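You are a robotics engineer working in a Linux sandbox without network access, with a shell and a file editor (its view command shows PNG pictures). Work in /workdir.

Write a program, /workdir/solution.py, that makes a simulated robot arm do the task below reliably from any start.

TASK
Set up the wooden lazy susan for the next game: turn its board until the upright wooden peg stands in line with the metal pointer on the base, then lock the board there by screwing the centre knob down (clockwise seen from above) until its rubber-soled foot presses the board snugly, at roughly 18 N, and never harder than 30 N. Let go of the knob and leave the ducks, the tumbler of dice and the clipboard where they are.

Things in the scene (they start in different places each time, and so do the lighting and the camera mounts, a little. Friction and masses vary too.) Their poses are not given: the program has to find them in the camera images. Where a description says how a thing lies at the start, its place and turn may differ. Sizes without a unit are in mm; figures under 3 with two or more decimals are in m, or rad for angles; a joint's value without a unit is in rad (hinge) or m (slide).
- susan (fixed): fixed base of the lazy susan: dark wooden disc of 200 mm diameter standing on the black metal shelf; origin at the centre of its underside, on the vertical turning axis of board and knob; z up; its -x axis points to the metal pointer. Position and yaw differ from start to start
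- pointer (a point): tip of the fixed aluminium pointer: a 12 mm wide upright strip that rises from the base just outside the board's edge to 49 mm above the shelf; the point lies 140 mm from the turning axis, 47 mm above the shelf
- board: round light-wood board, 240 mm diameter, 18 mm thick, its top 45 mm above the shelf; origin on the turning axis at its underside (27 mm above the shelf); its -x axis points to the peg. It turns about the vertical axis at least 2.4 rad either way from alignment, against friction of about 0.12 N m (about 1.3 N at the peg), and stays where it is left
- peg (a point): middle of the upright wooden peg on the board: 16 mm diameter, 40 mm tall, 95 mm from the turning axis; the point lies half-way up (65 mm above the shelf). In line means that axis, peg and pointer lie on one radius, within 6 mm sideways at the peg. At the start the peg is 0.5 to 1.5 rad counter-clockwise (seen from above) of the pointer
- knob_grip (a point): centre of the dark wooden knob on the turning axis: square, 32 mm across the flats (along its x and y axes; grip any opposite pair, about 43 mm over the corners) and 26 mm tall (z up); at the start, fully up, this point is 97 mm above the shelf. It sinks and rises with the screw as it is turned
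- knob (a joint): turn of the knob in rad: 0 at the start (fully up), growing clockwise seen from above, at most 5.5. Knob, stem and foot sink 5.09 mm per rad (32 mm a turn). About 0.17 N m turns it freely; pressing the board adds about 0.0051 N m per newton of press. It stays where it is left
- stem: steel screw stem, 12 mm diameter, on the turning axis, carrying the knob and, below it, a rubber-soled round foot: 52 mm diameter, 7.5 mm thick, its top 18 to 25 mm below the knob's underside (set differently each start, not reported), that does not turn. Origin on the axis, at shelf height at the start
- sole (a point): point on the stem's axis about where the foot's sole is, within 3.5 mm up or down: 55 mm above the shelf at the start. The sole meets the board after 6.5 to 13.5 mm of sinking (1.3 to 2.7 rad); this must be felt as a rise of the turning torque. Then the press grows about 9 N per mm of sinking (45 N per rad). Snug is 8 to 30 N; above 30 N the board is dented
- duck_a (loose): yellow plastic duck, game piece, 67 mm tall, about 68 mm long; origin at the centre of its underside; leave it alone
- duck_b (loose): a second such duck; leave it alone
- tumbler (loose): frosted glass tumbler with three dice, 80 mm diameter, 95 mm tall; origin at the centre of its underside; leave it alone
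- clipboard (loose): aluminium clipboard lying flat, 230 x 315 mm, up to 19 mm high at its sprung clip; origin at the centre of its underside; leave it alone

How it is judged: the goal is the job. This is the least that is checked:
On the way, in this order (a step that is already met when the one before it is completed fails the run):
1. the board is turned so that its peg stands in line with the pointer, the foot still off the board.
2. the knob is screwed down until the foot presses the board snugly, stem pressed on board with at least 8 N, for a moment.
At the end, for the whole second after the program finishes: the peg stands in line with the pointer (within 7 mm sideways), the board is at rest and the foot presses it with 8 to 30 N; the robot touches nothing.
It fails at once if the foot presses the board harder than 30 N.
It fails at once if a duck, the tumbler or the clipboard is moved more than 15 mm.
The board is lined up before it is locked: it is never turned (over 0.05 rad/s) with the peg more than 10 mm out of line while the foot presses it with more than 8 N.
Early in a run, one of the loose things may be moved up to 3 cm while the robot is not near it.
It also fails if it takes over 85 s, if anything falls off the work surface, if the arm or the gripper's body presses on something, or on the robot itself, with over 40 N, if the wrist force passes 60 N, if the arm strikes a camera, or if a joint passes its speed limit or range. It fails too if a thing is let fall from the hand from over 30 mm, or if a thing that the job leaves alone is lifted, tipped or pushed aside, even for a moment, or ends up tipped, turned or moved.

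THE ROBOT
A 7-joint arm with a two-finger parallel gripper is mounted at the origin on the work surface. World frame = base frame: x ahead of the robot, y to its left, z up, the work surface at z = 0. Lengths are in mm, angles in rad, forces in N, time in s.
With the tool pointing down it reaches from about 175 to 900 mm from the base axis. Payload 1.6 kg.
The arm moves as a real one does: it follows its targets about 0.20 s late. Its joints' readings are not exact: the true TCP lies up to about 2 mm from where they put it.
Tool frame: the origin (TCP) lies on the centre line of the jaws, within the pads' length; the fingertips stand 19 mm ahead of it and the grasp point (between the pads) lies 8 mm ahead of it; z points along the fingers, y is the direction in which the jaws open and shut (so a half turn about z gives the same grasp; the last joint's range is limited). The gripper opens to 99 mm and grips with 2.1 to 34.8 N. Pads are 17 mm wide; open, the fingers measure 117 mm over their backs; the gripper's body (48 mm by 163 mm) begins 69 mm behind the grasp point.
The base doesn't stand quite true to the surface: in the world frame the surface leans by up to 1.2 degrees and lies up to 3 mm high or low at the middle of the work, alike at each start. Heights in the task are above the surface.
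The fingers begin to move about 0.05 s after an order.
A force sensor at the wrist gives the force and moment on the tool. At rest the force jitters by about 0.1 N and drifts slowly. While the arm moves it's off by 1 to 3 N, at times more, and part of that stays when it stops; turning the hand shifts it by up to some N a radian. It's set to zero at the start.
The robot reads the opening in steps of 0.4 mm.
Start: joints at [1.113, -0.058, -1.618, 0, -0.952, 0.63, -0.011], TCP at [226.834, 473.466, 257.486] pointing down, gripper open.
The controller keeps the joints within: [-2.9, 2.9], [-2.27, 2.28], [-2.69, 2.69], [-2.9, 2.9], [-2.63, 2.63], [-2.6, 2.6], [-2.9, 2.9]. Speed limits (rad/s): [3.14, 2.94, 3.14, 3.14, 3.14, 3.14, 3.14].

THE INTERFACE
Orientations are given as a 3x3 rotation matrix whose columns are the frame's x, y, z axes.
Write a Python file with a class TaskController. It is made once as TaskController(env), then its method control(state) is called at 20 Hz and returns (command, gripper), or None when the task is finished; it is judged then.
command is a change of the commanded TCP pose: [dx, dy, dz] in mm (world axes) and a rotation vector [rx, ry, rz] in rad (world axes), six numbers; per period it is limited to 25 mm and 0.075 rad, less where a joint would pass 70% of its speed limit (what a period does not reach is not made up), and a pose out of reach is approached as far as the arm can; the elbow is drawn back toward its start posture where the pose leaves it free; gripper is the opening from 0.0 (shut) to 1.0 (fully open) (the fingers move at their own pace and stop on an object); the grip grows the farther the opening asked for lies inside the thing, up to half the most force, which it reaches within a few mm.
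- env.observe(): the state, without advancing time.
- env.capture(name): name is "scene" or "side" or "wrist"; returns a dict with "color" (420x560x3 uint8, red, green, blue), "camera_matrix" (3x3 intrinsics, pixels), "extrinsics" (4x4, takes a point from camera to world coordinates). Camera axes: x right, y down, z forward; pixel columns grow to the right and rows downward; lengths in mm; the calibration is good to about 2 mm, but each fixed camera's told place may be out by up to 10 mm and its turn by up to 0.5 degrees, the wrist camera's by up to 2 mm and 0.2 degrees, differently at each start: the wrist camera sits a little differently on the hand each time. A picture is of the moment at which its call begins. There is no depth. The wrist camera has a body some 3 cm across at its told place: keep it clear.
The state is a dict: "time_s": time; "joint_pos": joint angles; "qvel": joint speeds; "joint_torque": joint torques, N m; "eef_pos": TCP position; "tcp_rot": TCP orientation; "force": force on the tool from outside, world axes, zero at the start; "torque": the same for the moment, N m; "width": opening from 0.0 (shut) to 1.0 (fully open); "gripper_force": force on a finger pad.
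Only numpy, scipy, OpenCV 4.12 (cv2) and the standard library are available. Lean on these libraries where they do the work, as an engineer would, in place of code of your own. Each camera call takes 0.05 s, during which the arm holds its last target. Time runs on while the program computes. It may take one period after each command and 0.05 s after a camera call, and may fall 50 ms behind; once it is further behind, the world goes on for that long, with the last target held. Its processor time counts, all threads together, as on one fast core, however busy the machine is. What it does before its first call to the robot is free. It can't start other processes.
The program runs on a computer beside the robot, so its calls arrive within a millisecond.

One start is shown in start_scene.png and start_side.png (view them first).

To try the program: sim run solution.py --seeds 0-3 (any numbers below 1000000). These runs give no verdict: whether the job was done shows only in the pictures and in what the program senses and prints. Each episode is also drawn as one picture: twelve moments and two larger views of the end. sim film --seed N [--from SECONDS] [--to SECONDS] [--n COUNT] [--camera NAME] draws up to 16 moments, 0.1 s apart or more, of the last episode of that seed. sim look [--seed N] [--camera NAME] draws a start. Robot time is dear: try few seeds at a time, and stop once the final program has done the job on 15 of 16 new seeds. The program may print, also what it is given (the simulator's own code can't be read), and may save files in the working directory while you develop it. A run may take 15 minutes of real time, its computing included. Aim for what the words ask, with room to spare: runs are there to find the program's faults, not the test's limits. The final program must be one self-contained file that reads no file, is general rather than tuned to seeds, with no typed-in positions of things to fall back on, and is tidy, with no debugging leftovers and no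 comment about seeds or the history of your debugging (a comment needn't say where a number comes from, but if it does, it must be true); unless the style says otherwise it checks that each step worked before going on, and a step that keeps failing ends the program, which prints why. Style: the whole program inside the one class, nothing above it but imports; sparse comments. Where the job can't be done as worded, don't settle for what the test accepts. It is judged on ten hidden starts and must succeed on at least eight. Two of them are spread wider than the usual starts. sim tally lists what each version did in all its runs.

View /workdir/start_scene.png

View /workdir/start_side.png

```bash
cd /workdir; ls -la; sim --help; sim run --help; sim look --help; sim film --help; nproc; python3 -c "import cv2,scipy;print(cv2.__version__,scipy.__version__)"
```

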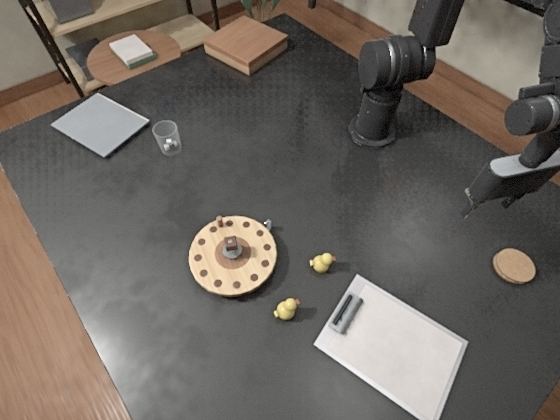

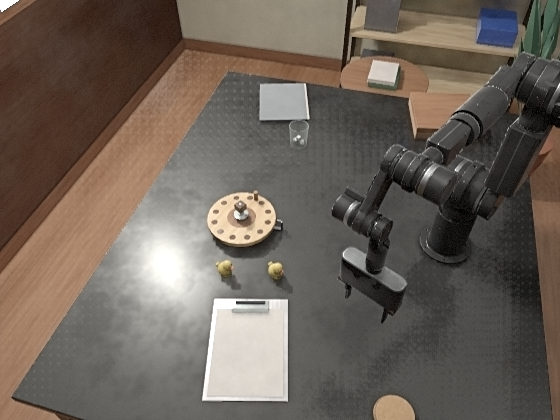

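```text
total 648
drwxr-xr-x  3 agent agent   4096 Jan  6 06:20 .
drwxr-xr-x 23 root  root    4096 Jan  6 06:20 ..
drwxr-xr-x  2 agent agent   4096 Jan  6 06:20 pics
-rw-r--r--  1 agent agent 324259 Jan  1  1970 start_scene.png
-rw-r--r--  1 agent agent 321657 Jan  1  1970 start_side.png
usage: sim [-h] {run,look,film,tally} ...

positional arguments:
  {run,look,film,tally}

options:
  -h, --help            show this help message and exit
usage: sim run [-h] [--seeds SEEDS] [--film] program

positional arguments:
  program

options:
  -h, --help     show this help message and exit
  --seeds SEEDS
  --film
usage: sim look [-h] [--seed SEED] [--camera CAMERA]

options:
  -h, --help       show this help message and exit
  --seed SEED
  --camera CAMERA
usage: sim film [-h] [--seed SEED] [--from START] [--to STOP] [--n N]
                [--camera CAMERA]

options:
  -h, --help       show this help message and exit
  --seed SEED
  --from START
  --to STOP
  --n N
  --camera CAMERA
4
4.12.0 1.16.1
```

```bash
cd /workdir; for s in 1 2 3; do sim look --seed $s; done; sim look --seed 1 --camera wrist; ls pics; sim tally
```

```text
picture: /workdir/pics/look_1.png
picture: /workdir/pics/look_2.png
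picture: /workdir/pics/look_3.png
picture: /workdir/pics/look_4.png
look_1.png
look_2.png
look_3.png
look_4.png
no runs yet
```

View /workdir/pics/look_1.png

View /workdir/pics/look_2.png

View /workdir/pics/look_3.png

View /workdir/pics/look_4.png

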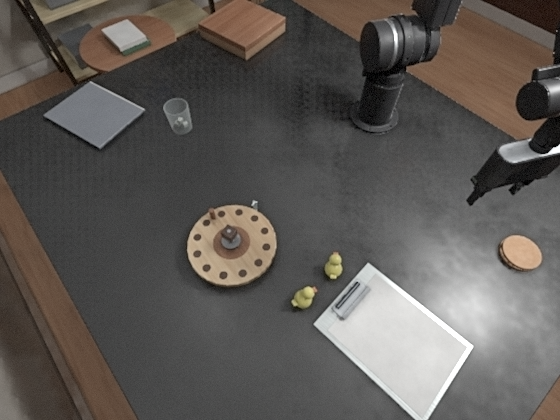

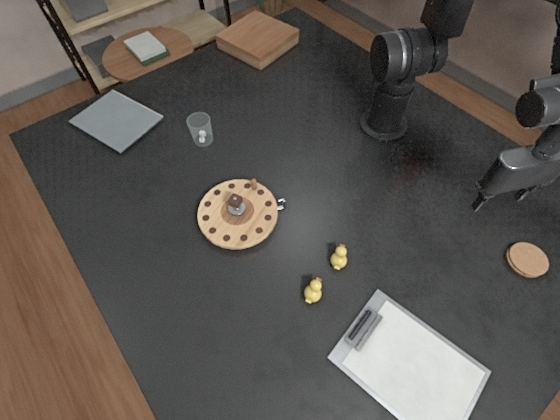

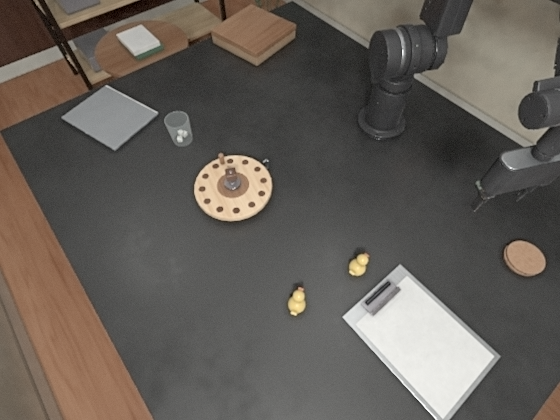

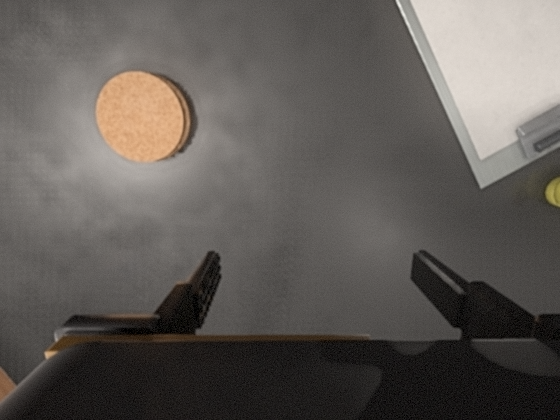

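```bash
cd /workdir; mkdir -p d; cat > cap.py <<'E'
import numpy as np, pickle, time, os
class TaskController:
    def __init__(s, env):
        s.env=env
    def control(s, st):
        d={n:s.env.capture(n) for n in ('scene','side','wrist')}
        d['st']=st
        k=len([f for f in os.listdir('/workdir/d') if f.startswith('s_')])
        pickle.dump(d,open('/workdir/d/s_%d_%d.pkl'%(k,os.getpid()),'wb'))
        np.set_printoptions(precision=3,suppress=True)
        print(st)
        for n in ('scene','side','wrist'): print(n,d[n]['camera_matrix'],d[n]['extrinsics'])
        return None
E
sim run cap.py --seeds 0-3; ls d
```

```text
seed 0: ran (1.45 s)
  peaks (forces smoothed over 0.04 s; joint_speed as a share of its limit): {'wrist_N': 0.02, 'joint_speed': 0.0}
  printed:
    {'time_s': 0.0, 'joint_pos': array([ 1.113, -0.058, -1.618,  0.   , -0.952,  0.63 , -0.011]), 'qvel': array([-0.001, -0.001, -0.   , -0.   ,  0.   ,  0.002,  0.   ]), 'joint_torque': array([  0.146, -20.522,  21.077,  -0.519,   1.475,   0.005,   0.008]), 'eef_pos': array([226.649, 473.129, 257.045]), 'tcp_rot': array([[-0.432, -0.902, -0.001],
           [-0.902,  0.432, -0.001],
           [ 0.001,  0.   , -1.   ]]), 'force': array([0., 0., 0.]), 'torque': array([-0.003, -0.002, -0.004]), 'gripper_force': 0.0, 'width': 0.9991525423728813}
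    scene [[344.911   0.    277.826]
     [  0.    344.911 211.03 ]
     [  0.      0.      1.   ]] [[ -0.788   0.527  -0.318 856.545]
     [  0.615   0.677  -0.404 505.394]
     [  0.003  -0.514  -0.858 923.062]
     [  0.      0.      0.      1.   ]]
    side [[475.155   0.    279.457]
     [  0.    475.155 213.173]
     [  0.      0.      1.   ]] [[  -0.952   -0.233    0.197  242.818]
     [  -0.305    0.706   -0.639 1114.199]
     [   0.009   -0.668   -0.744 1261.717]
     [   0.       0.       0.       1.   ]]
    wrist [[309.6     0.    278.194]
     [  0.    309.6   210.104]
     [  0.      0.      1.   ]] [[  0.902  -0.418  -0.111 235.581]
     [ -0.433  -0.872  -0.23  542.84 ]
     [ -0.001   0.255  -0.967 386.947]
     [  0.      0.      0.      1.   ]]
seed 1: ran (1.45 s)
  peaks (forces smoothed over 0.04 s; joint_speed as a share of its limit): {'wrist_N': 0.02, 'joint_speed': 0.0}
  printed:
    {'time_s': 0.0, 'joint_pos': array([ 1.113, -0.058, -1.618,  0.   , -0.952,  0.63 , -0.011]), 'qvel': array([-0.001, -0.   ,  0.002,  0.001,  0.   ,  0.001,  0.001]), 'joint_torque': array([  0.147, -20.513,  21.082,  -0.509,   1.482,   0.008,   0.008]), 'eef_pos': array([226.641, 473.117, 257.03 ]), 'tcp_rot': array([[-0.432, -0.902, -0.001],
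           [-0.902,  0.432, -0.001],
           [ 0.001,  0.   , -1.   ]]), 'force': array([0., 0., 0.]), 'torque': array([ 0.004, -0.01 ,  0.003]), 'gripper_force': 0.0, 'width': 0.9991525423728813}
    scene [[344.911   0.    277.826]
     [  0.    344.911 211.03 ]
     [  0.      0.      1.   ]] [[ -0.762   0.558  -0.33  861.784]
     [  0.648   0.654  -0.391 482.796]
     [ -0.003  -0.511  -0.859 882.507]
     [  0.      0.      0.      1.   ]]
    side [[475.155   0.    279.457]
     [  0.    475.155 213.173]
     [  0.      0.      1.   ]] [[  -0.963   -0.189    0.195  242.017]
     [  -0.271    0.72    -0.639 1128.489]
     [  -0.019   -0.668   -0.744 1277.652]
     [   0.       0.       0.       1.   ]]
    wrist [[309.6     0.    278.194]
     [  0.    309.6   210.104]
     [  0.      0.      1.   ]] [[  0.902  -0.418  -0.111 235.579]
     [ -0.433  -0.872  -0.23  542.841]
     [ -0.001   0.255  -0.967 386.949]
     [  0.      0.      0.      1.   ]]
seed 2: ran (1.45 s)
  peaks (forces smoothed over 0.04 s; joint_speed as a share of its limit): {'wrist_N': 0.02, 'joint_speed': 0.0}
  printed:
    {'time_s': 0.0, 'joint_pos': array([ 1.113, -0.058, -1.618,  0.   , -0.952,  0.63 , -0.011]), 'qvel': array([ 0.001,  0.   ,  0.001, -0.001,  0.   ,  0.   ,  0.   ]), 'joint_torque': array([  0.146, -20.521,  21.069,  -0.519,   1.477,   0.005,  -0.001]), 'eef_pos': array([226.627, 473.118, 257.033]), 'tcp_rot': array([[-0.432, -0.902, -0.001],
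           [-0.902,  0.432, -0.001],
           [ 0.001,  0.   , -1.   ]]), 'force': array([0., 0., 0.]), 'torque': array([ 0.001,  0.006, -0.003]), 'gripper_force': 0.0, 'width': 0.9991525423728813}
    scene [[344.911   0.    277.826]
     [  0.    344.911 211.03 ]
     [  0.      0.      1.   ]] [[ -0.78    0.537  -0.32  874.116]
     [  0.625   0.656  -0.424 516.116]
     [ -0.018  -0.531  -0.847 904.051]
     [  0.      0.      0.      1.   ]]
    side [[475.155   0.    279.457]
     [  0.    475.155 213.173]
     [  0.      0.      1.   ]] [[  -0.953   -0.221    0.207  240.005]
     [  -0.303    0.71    -0.636 1134.082]
     [  -0.007   -0.669   -0.744 1300.533]
     [   0.       0.       0.       1.   ]]
    wrist [[309.6     0.    278.194]
     [  0.    309.6   210.104]
     [  0.      0.      1.   ]] [[  0.902  -0.418  -0.111 235.578]
     [ -0.433  -0.872  -0.23  542.837]
     [ -0.001   0.255  -0.967 386.953]
     [  0.      0.      0.      1.   ]]
seed 3: ran (1.45 s)
  peaks (forces smoothed over 0.04 s; joint_speed as a share of its limit): {'wrist_N': 0.02, 'joint_speed': 0.0}
  printed:
    {'time_s': 0.0, 'joint_pos': array([ 1.113, -0.058, -1.618,  0.   , -0.952,  0.63 , -0.011]), 'qvel': array([-0.   ,  0.001,  0.   , -0.001, -0.   , -0.001,  0.   ]), 'joint_torque': array([  0.155, -20.518,  21.073,  -0.527,   1.477,   0.01 ,   0.01 ]), 'eef_pos': array([226.638, 473.126, 257.03 ]), 'tcp_rot': array([[-0.432, -0.902, -0.001],
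           [-0.902,  0.432, -0.001],
           [ 0.001,  0.   , -1.   ]]), 'force': array([0., 0., 0.]), 'torque': array([-0.003, -0.004, -0.006]), 'gripper_force': 0.0, 'width': 0.9991525423728813}
    scene [[344.911   0.    277.826]
     [  0.    344.911 211.03 ]
     [  0.      0.      1.   ]] [[ -0.777   0.543  -0.319 875.222]
     [  0.629   0.658  -0.413 500.197]
     [ -0.014  -0.522  -0.853 906.582]
     [  0.      0.      0.      1.   ]]
    side [[475.155   0.    279.457]
     [  0.    475.155 213.173]
     [  0.      0.      1.   ]] [[  -0.956   -0.213    0.203  222.256]
     [  -0.294    0.691   -0.66  1141.894]
     [   0.001   -0.69    -0.724 1264.079]
     [   0.       0.       0.       1.   ]]
    wrist [[309.6     0.    278.194]
     [  0.    309.6   210.104]
     [  0.      0.      1.   ]] [[  0.902  -0.418  -0.111 235.581]
     [ -0.433  -0.872  -0.23  542.839]
     [ -0.001   0.255  -0.967 386.948]
     [  0.      0.      0.      1.   ]]
4 run
s_0_1079.pkl
s_1_1078.pkl
s_2_1076.pkl
s_3_1075.pkl
```

```bash
cd /workdir; cat > rect.py <<'E'
import numpy as np, cv2, pickle, glob
def rect(c,x0,y0,n,m,res,z):
    X,Y=np.meshgrid(x0+np.arange(n)*res,y0+np.arange(m)*res)
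    P=np.stack([X,Y,np.full_like(X,z)],-1)
    E=c['extrinsics'];q=(P-E[:3,3])@E[:3,:3]@c['camera_matrix'].T
    return cv2.remap(c['color'],(q[...,0]/q[...,2]).astype('f4'),(q[...,1]/q[...,2]).astype('f4'),cv2.INTER_CUBIC)
if __name__=='__main__':
  rows=[]
  for n in('scene','side'):
    rows.append(np.hstack([rect(pickle.load(open(f,'rb'))[n],250.,-350.,380,460,1.5,45) for f in sorted(glob.glob('d/s_*'))]))
  cv2.imwrite('pics/r.png',np.vstack(rows)[...,::-1])
E
python3 rect.py
```

View /workdir/pics/r.png

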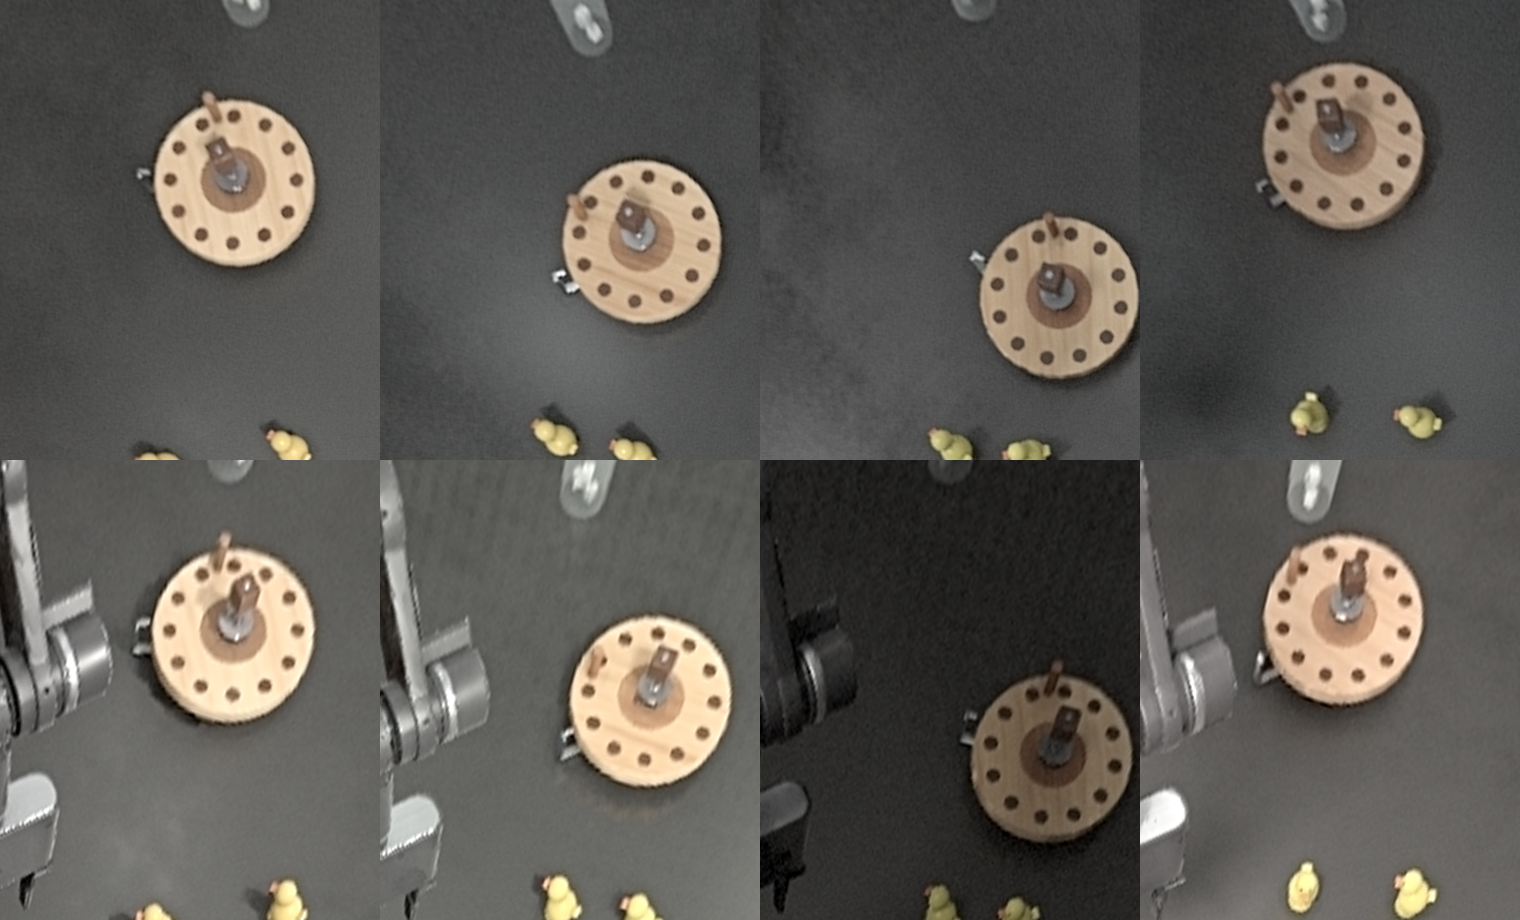

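```bash
cd /workdir; cat > cap2.py <<'E'
import numpy as np, pickle, time, os, cv2
from scipy.spatial.transform import Rotation as Rot
def rect(c,x0,y0,n,m,res,z):
    X,Y=np.meshgrid(x0+np.arange(n)*res,y0+np.arange(m)*res)
    P=np.stack([X,Y,np.full_like(X,z)],-1)
    E=c['extrinsics'];q=(P-E[:3,3])@E[:3,:3]@c['camera_matrix'].T
    return cv2.remap(c['color'],(q[...,0]/q[...,2]).astype('f4'),(q[...,1]/q[...,2]).astype('f4'),cv2.INTER_LINEAR)
def coarse(c):
    im=rect(c,150.,-550.,200,275,4.,45).astype('f4')
    g=im[...,0]-im[...,2]
    r=np.hypot(*np.mgrid[-36:37,-36:37])*4
    t=((r<120)*1.-.5*(r<48)).astype('f4')
    s=cv2.matchTemplate(g,t,cv2.TM_CCOEFF_NORMED)
    _,v,_,p=cv2.minMaxLoc(s)
    return v,np.array([150+4*(p[0]+36),-550+4*(p[1]+36)])
def down(a): return np.array([[np.cos(a),np.sin(a),0],[np.sin(a),-np.cos(a),0],[0,0,-1]])
class TaskController:
    def __init__(s, env):
        s.env=env; s.g=s.run(); s.log=[]
    def control(s, st):
        s.st=st; s.log.append(st)
        return next(s.g,None)
    def move(s,p,R):
        d=p-s.p; w=Rot.from_matrix(R@s.R.T).as_rotvec()
        n=int(max(np.linalg.norm(d)/11,np.linalg.norm(w)/.045,6))
        u=np.diff((1-np.cos(np.linspace(0,np.pi,n+1)))/2)
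        for k in u: yield np.r_[d*k,w*k],1.
        s.p,s.R=p,R
        for k in range(12): yield np.zeros(6),1.
        print(np.round(s.st['eef_pos']-p,2),np.round(Rot.from_matrix(s.st['tcp_rot']@R.T).as_rotvec(),4),np.round(s.st['joint_pos'],2),np.round(s.st['force'],2),np.round(s.st['torque'],3))
    def run(s):
        s.p,s.R=s.st['eef_pos'],s.st['tcp_rot']
        d={n:s.env.capture(n) for n in ('scene','side')}
        print(coarse(d['scene']),coarse(d['side']))
        c=coarse(d['scene'])[1]
        d['c']=c; d['w']=[]
        for dx,dy,z,a in[(-20,0,220,np.pi),(-90,0,150,np.pi),(0,0,150,np.pi),(-50,0,200,np.pi/2),(0,0,220,np.pi*.25),(-50,0,200,np.pi),(-50,0,200,np.pi*1.5)]:
            yield from s.move(np.r_[c+[dx,dy],z],down(a))
            d['w'].append((s.env.capture('wrist'),s.st))
        d['log']=s.log
        pickle.dump(d,open('/workdir/d/w_%d_%d.pkl'%tuple(c),'wb'))
E
sim run cap2.py --seeds 0-3; ls d; python3 -c "
import pickle,glob,cv2,numpy as np
for i,f in enumerate(sorted(glob.glob('d/w_*'))):
    d=pickle.load(open(f,'rb'));im=[w[0]['color'] for w in d['w']];im=im[:5]+im[6:]
    cv2.imwrite('pics/w%d.png'%i,np.vstack([np.hstack(im[:3]),np.hstack(im[3:])])[...,::-1])
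"
```

View /workdir/pics/w0.png

View /workdir/pics/w3.png

```text
seed 0: ran (16.65 s)
  peaks (forces smoothed over 0.04 s; joint_speed as a share of its limit): {'wrist_N': 1.34, 'joint_speed': 0.45}
  printed:
    (0.8969511985778809, array([ 554, -134])) (0.8931407332420349, array([ 554, -114]))
    [0.12 0.5  0.64] [-0.0003 -0.0012  0.0004] [-0.26  0.02 -1.61  0.   -0.9   0.6  -0.26] [ 1.44 -1.24 -0.31] [-0.043 -0.035  0.003]
    [0.7  0.29 0.31] [-0.     -0.0006  0.0002] [-0.29 -0.1  -1.86  0.   -0.91  0.47 -0.29] [ 1.58 -1.32 -0.19] [-0.051 -0.046  0.015]
    [0.   0.21 1.96] [-0.0005 -0.0035 -0.0003] [-0.25  0.12 -1.65  0.   -0.84  0.53 -0.25] [ 1.54 -1.44 -0.1 ] [-0.049 -0.046  0.015]
    [0.28 0.4  0.37] [-0.0009  0.0001  0.0002] [-0.27 -0.04 -1.71 -0.   -0.92  0.55  1.3 ] [ 0.36 -3.79 -0.05] [-0.117 -0.002  0.028]
    [-0.03  0.23  0.58] [-0.0008  0.0007  0.0001] [-0.25  0.07 -1.56 -0.   -0.89  0.62  2.11] [-1.48 -3.77 -0.01] [-0.134  0.048  0.039]
    [0.22 0.32 0.44] [-0.0001 -0.001   0.    ] [-0.27 -0.04 -1.71  0.   -0.92  0.55 -0.27] [ 1.54 -1.26 -0.09] [-0.057 -0.06   0.022]
    [0.16 0.33 0.4 ] [ 0.001  -0.0001 -0.0001] [-0.27 -0.04 -1.71  0.   -0.92  0.55 -1.84] [-0.77 -0.03  0.01] [-0.005  0.033 -0.   ]
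seed 1: ran (16.25 s)
  peaks (forces smoothed over 0.04 s; joint_speed as a share of its limit): {'wrist_N': 1.39, 'joint_speed': 0.46}
  printed:
    (0.9308878183364868, array([698,  94])) (0.9002291560173035, array([686,  98]))
    [0.04 0.57 0.74] [ 0.     -0.0014  0.0003] [ 0.13  0.36 -1.25 -0.   -0.79  0.74  0.13] [-1.57 -0.31  0.15] [0.007 0.006 0.001]
    [0.78 0.17 0.21] [-0.0003 -0.0009 -0.0002] [ 0.14  0.24 -1.53 -0.   -0.8   0.58  0.14] [-1.52 -0.03  0.1 ] [ 0.002  0.012 -0.   ]
    [0.02 0.47 2.36] [-0.     -0.0035  0.0003] [ 0.13  0.45 -1.27 -0.   -0.74  0.68  0.13] [-1.48 -0.11 -0.03] [-0.015  0.004  0.005]
    [0.24 0.39 0.36] [-0.0008  0.0002  0.    ] [ 0.14  0.3  -1.36 -0.   -0.81  0.68  1.71] [-2.05  1.71  0.36] [0.013 0.013 0.044]
    [0.01 0.33 0.71] [-0.001   0.0006  0.0005] [ 0.13  0.41 -1.18 -0.   -0.78  0.77  2.48] [-1.09  2.45  0.12] [0.014 0.019 0.05 ]
    [0.25 0.33 0.46] [-0.0001 -0.0011 -0.0001] [ 0.14  0.3  -1.36 -0.   -0.8   0.68  0.14] [-1.29 -0.08  0.19] [-0.022  0.006  0.015]
    [0.15 0.56 0.44] [ 0.0011 -0.0002  0.0002] [ 0.14  0.3  -1.36  0.   -0.81  0.68 -1.44] [ 0.47  0.72 -0.06] [-0.004  0.003  0.018]
seed 2: ran (16.35 s)
  peaks (forces smoothed over 0.04 s; joint_speed as a share of its limit): {'wrist_N': 1.37, 'joint_speed': 0.45}
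  printed:
    (0.9183247089385986, array([642,  10])) (0.8925855159759521, array([654,  14]))
    [0.08 0.61 0.68] [ 0.0001 -0.0013  0.0003] [ 0.01  0.2  -1.43  0.   -0.84  0.67  0.01] [-0.62 -0.47 -0.05] [-0.    -0.006  0.001]
    [0.85 0.11 0.26] [-0.0002 -0.001  -0.0004] [ 0.01  0.08 -1.69 -0.   -0.85  0.52  0.01] [-0.29  0.08  0.3 ] [0.017 0.006 0.008]
    [0.03 0.49 2.18] [-0.0001 -0.0035  0.0002] [ 0.01  0.3  -1.45 -0.   -0.78  0.6   0.01] [-0.6  -0.48 -0.  ] [-0.001  0.006 -0.009]
    [0.29 0.3  0.36] [-0.001   0.0001  0.    ] [ 0.01  0.14 -1.53 -0.   -0.86  0.61  1.58] [-1.2   0.15 -0.32] [ 0.003 -0.003  0.009]
    [0.01 0.46 0.65] [-0.0011  0.0007  0.0007] [ 0.01  0.26 -1.37 -0.   -0.83  0.69  2.36] [-0.82  0.51  0.01] [ 0.005 -0.009 -0.014]
    [0.27 0.22 0.46] [-0.0001 -0.0011 -0.0003] [ 0.01  0.14 -1.53 -0.   -0.86  0.61  0.01] [-0.35 -0.44 -0.06] [ 0.006 -0.     0.002]
    [0.18 0.38 0.42] [ 0.0011 -0.0001 -0.0001] [ 0.01  0.14 -1.53  0.   -0.86  0.61 -1.56] [0.26 0.37 0.  ] [ 0.002 -0.004 -0.014]
seed 3: ran (16.55 s)
  peaks (forces smoothed over 0.04 s; joint_speed as a share of its limit): {'wrist_N': 1.35, 'joint_speed': 0.45}
  printed:
    (0.9200517535209656, array([602, -78])) (0.8721331357955933, array([598, -86]))
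    [0.11 0.55 0.67] [-0.0001 -0.0013  0.0004] [-0.14  0.12 -1.52  0.   -0.87  0.63 -0.14] [-0.   -0.67 -0.2 ] [-0.003  0.009  0.005]
    [0.75 0.3  0.29] [-0.0001 -0.0007  0.0001] [-0.16 -0.01 -1.78  0.   -0.88  0.49 -0.16] [-0.03 -0.21  0.24] [-0.002  0.012  0.003]
    [0.02 0.2  2.1 ] [-0.0004 -0.0035 -0.0002] [-0.14  0.21 -1.55  0.   -0.81  0.57 -0.14] [ 0.28 -0.35 -0.07] [-0.01  -0.008 -0.001]
    [0.28 0.42 0.36] [-0.0009  0.0001  0.0002] [-0.15  0.05 -1.62 -0.   -0.89  0.58  1.42] [-0.21 -0.71 -0.38] [-0.009  0.01  -0.001]
    [-0.02  0.18  0.62] [-0.0009  0.0007  0.0001] [-0.14  0.17 -1.47 -0.   -0.86  0.65  2.22] [-0.97 -0.69 -0.14] [-0.012  0.019 -0.014]
    [0.25 0.32 0.47] [-0.0001 -0.0011 -0.    ] [-0.15  0.05 -1.62  0.   -0.88  0.58 -0.15] [ 0.15 -0.63 -0.39] [-0.011  0.002 -0.003]
    [0.17 0.35 0.41] [ 0.001  -0.0001 -0.0001] [-0.15  0.05 -1.62  0.   -0.88  0.58 -1.72] [-0.1  -0.18 -0.29] [-0.014  0.005  0.003]
seed 0 drawn, picture: /workdir/pics/film_8_0.png
seed 1 drawn, picture: /workdir/pics/film_8_1.png
seed 2 drawn, picture: /workdir/pics/film_8_2.png
seed 3 drawn, picture: /workdir/pics/film_8_3.png
4 run
s_0_1079.pkl
s_1_1078.pkl
s_2_1076.pkl
s_3_1075.pkl
w_554_-134.pkl
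w_602_-78.pkl
w_642_10.pkl
w_698_94.pkl
```

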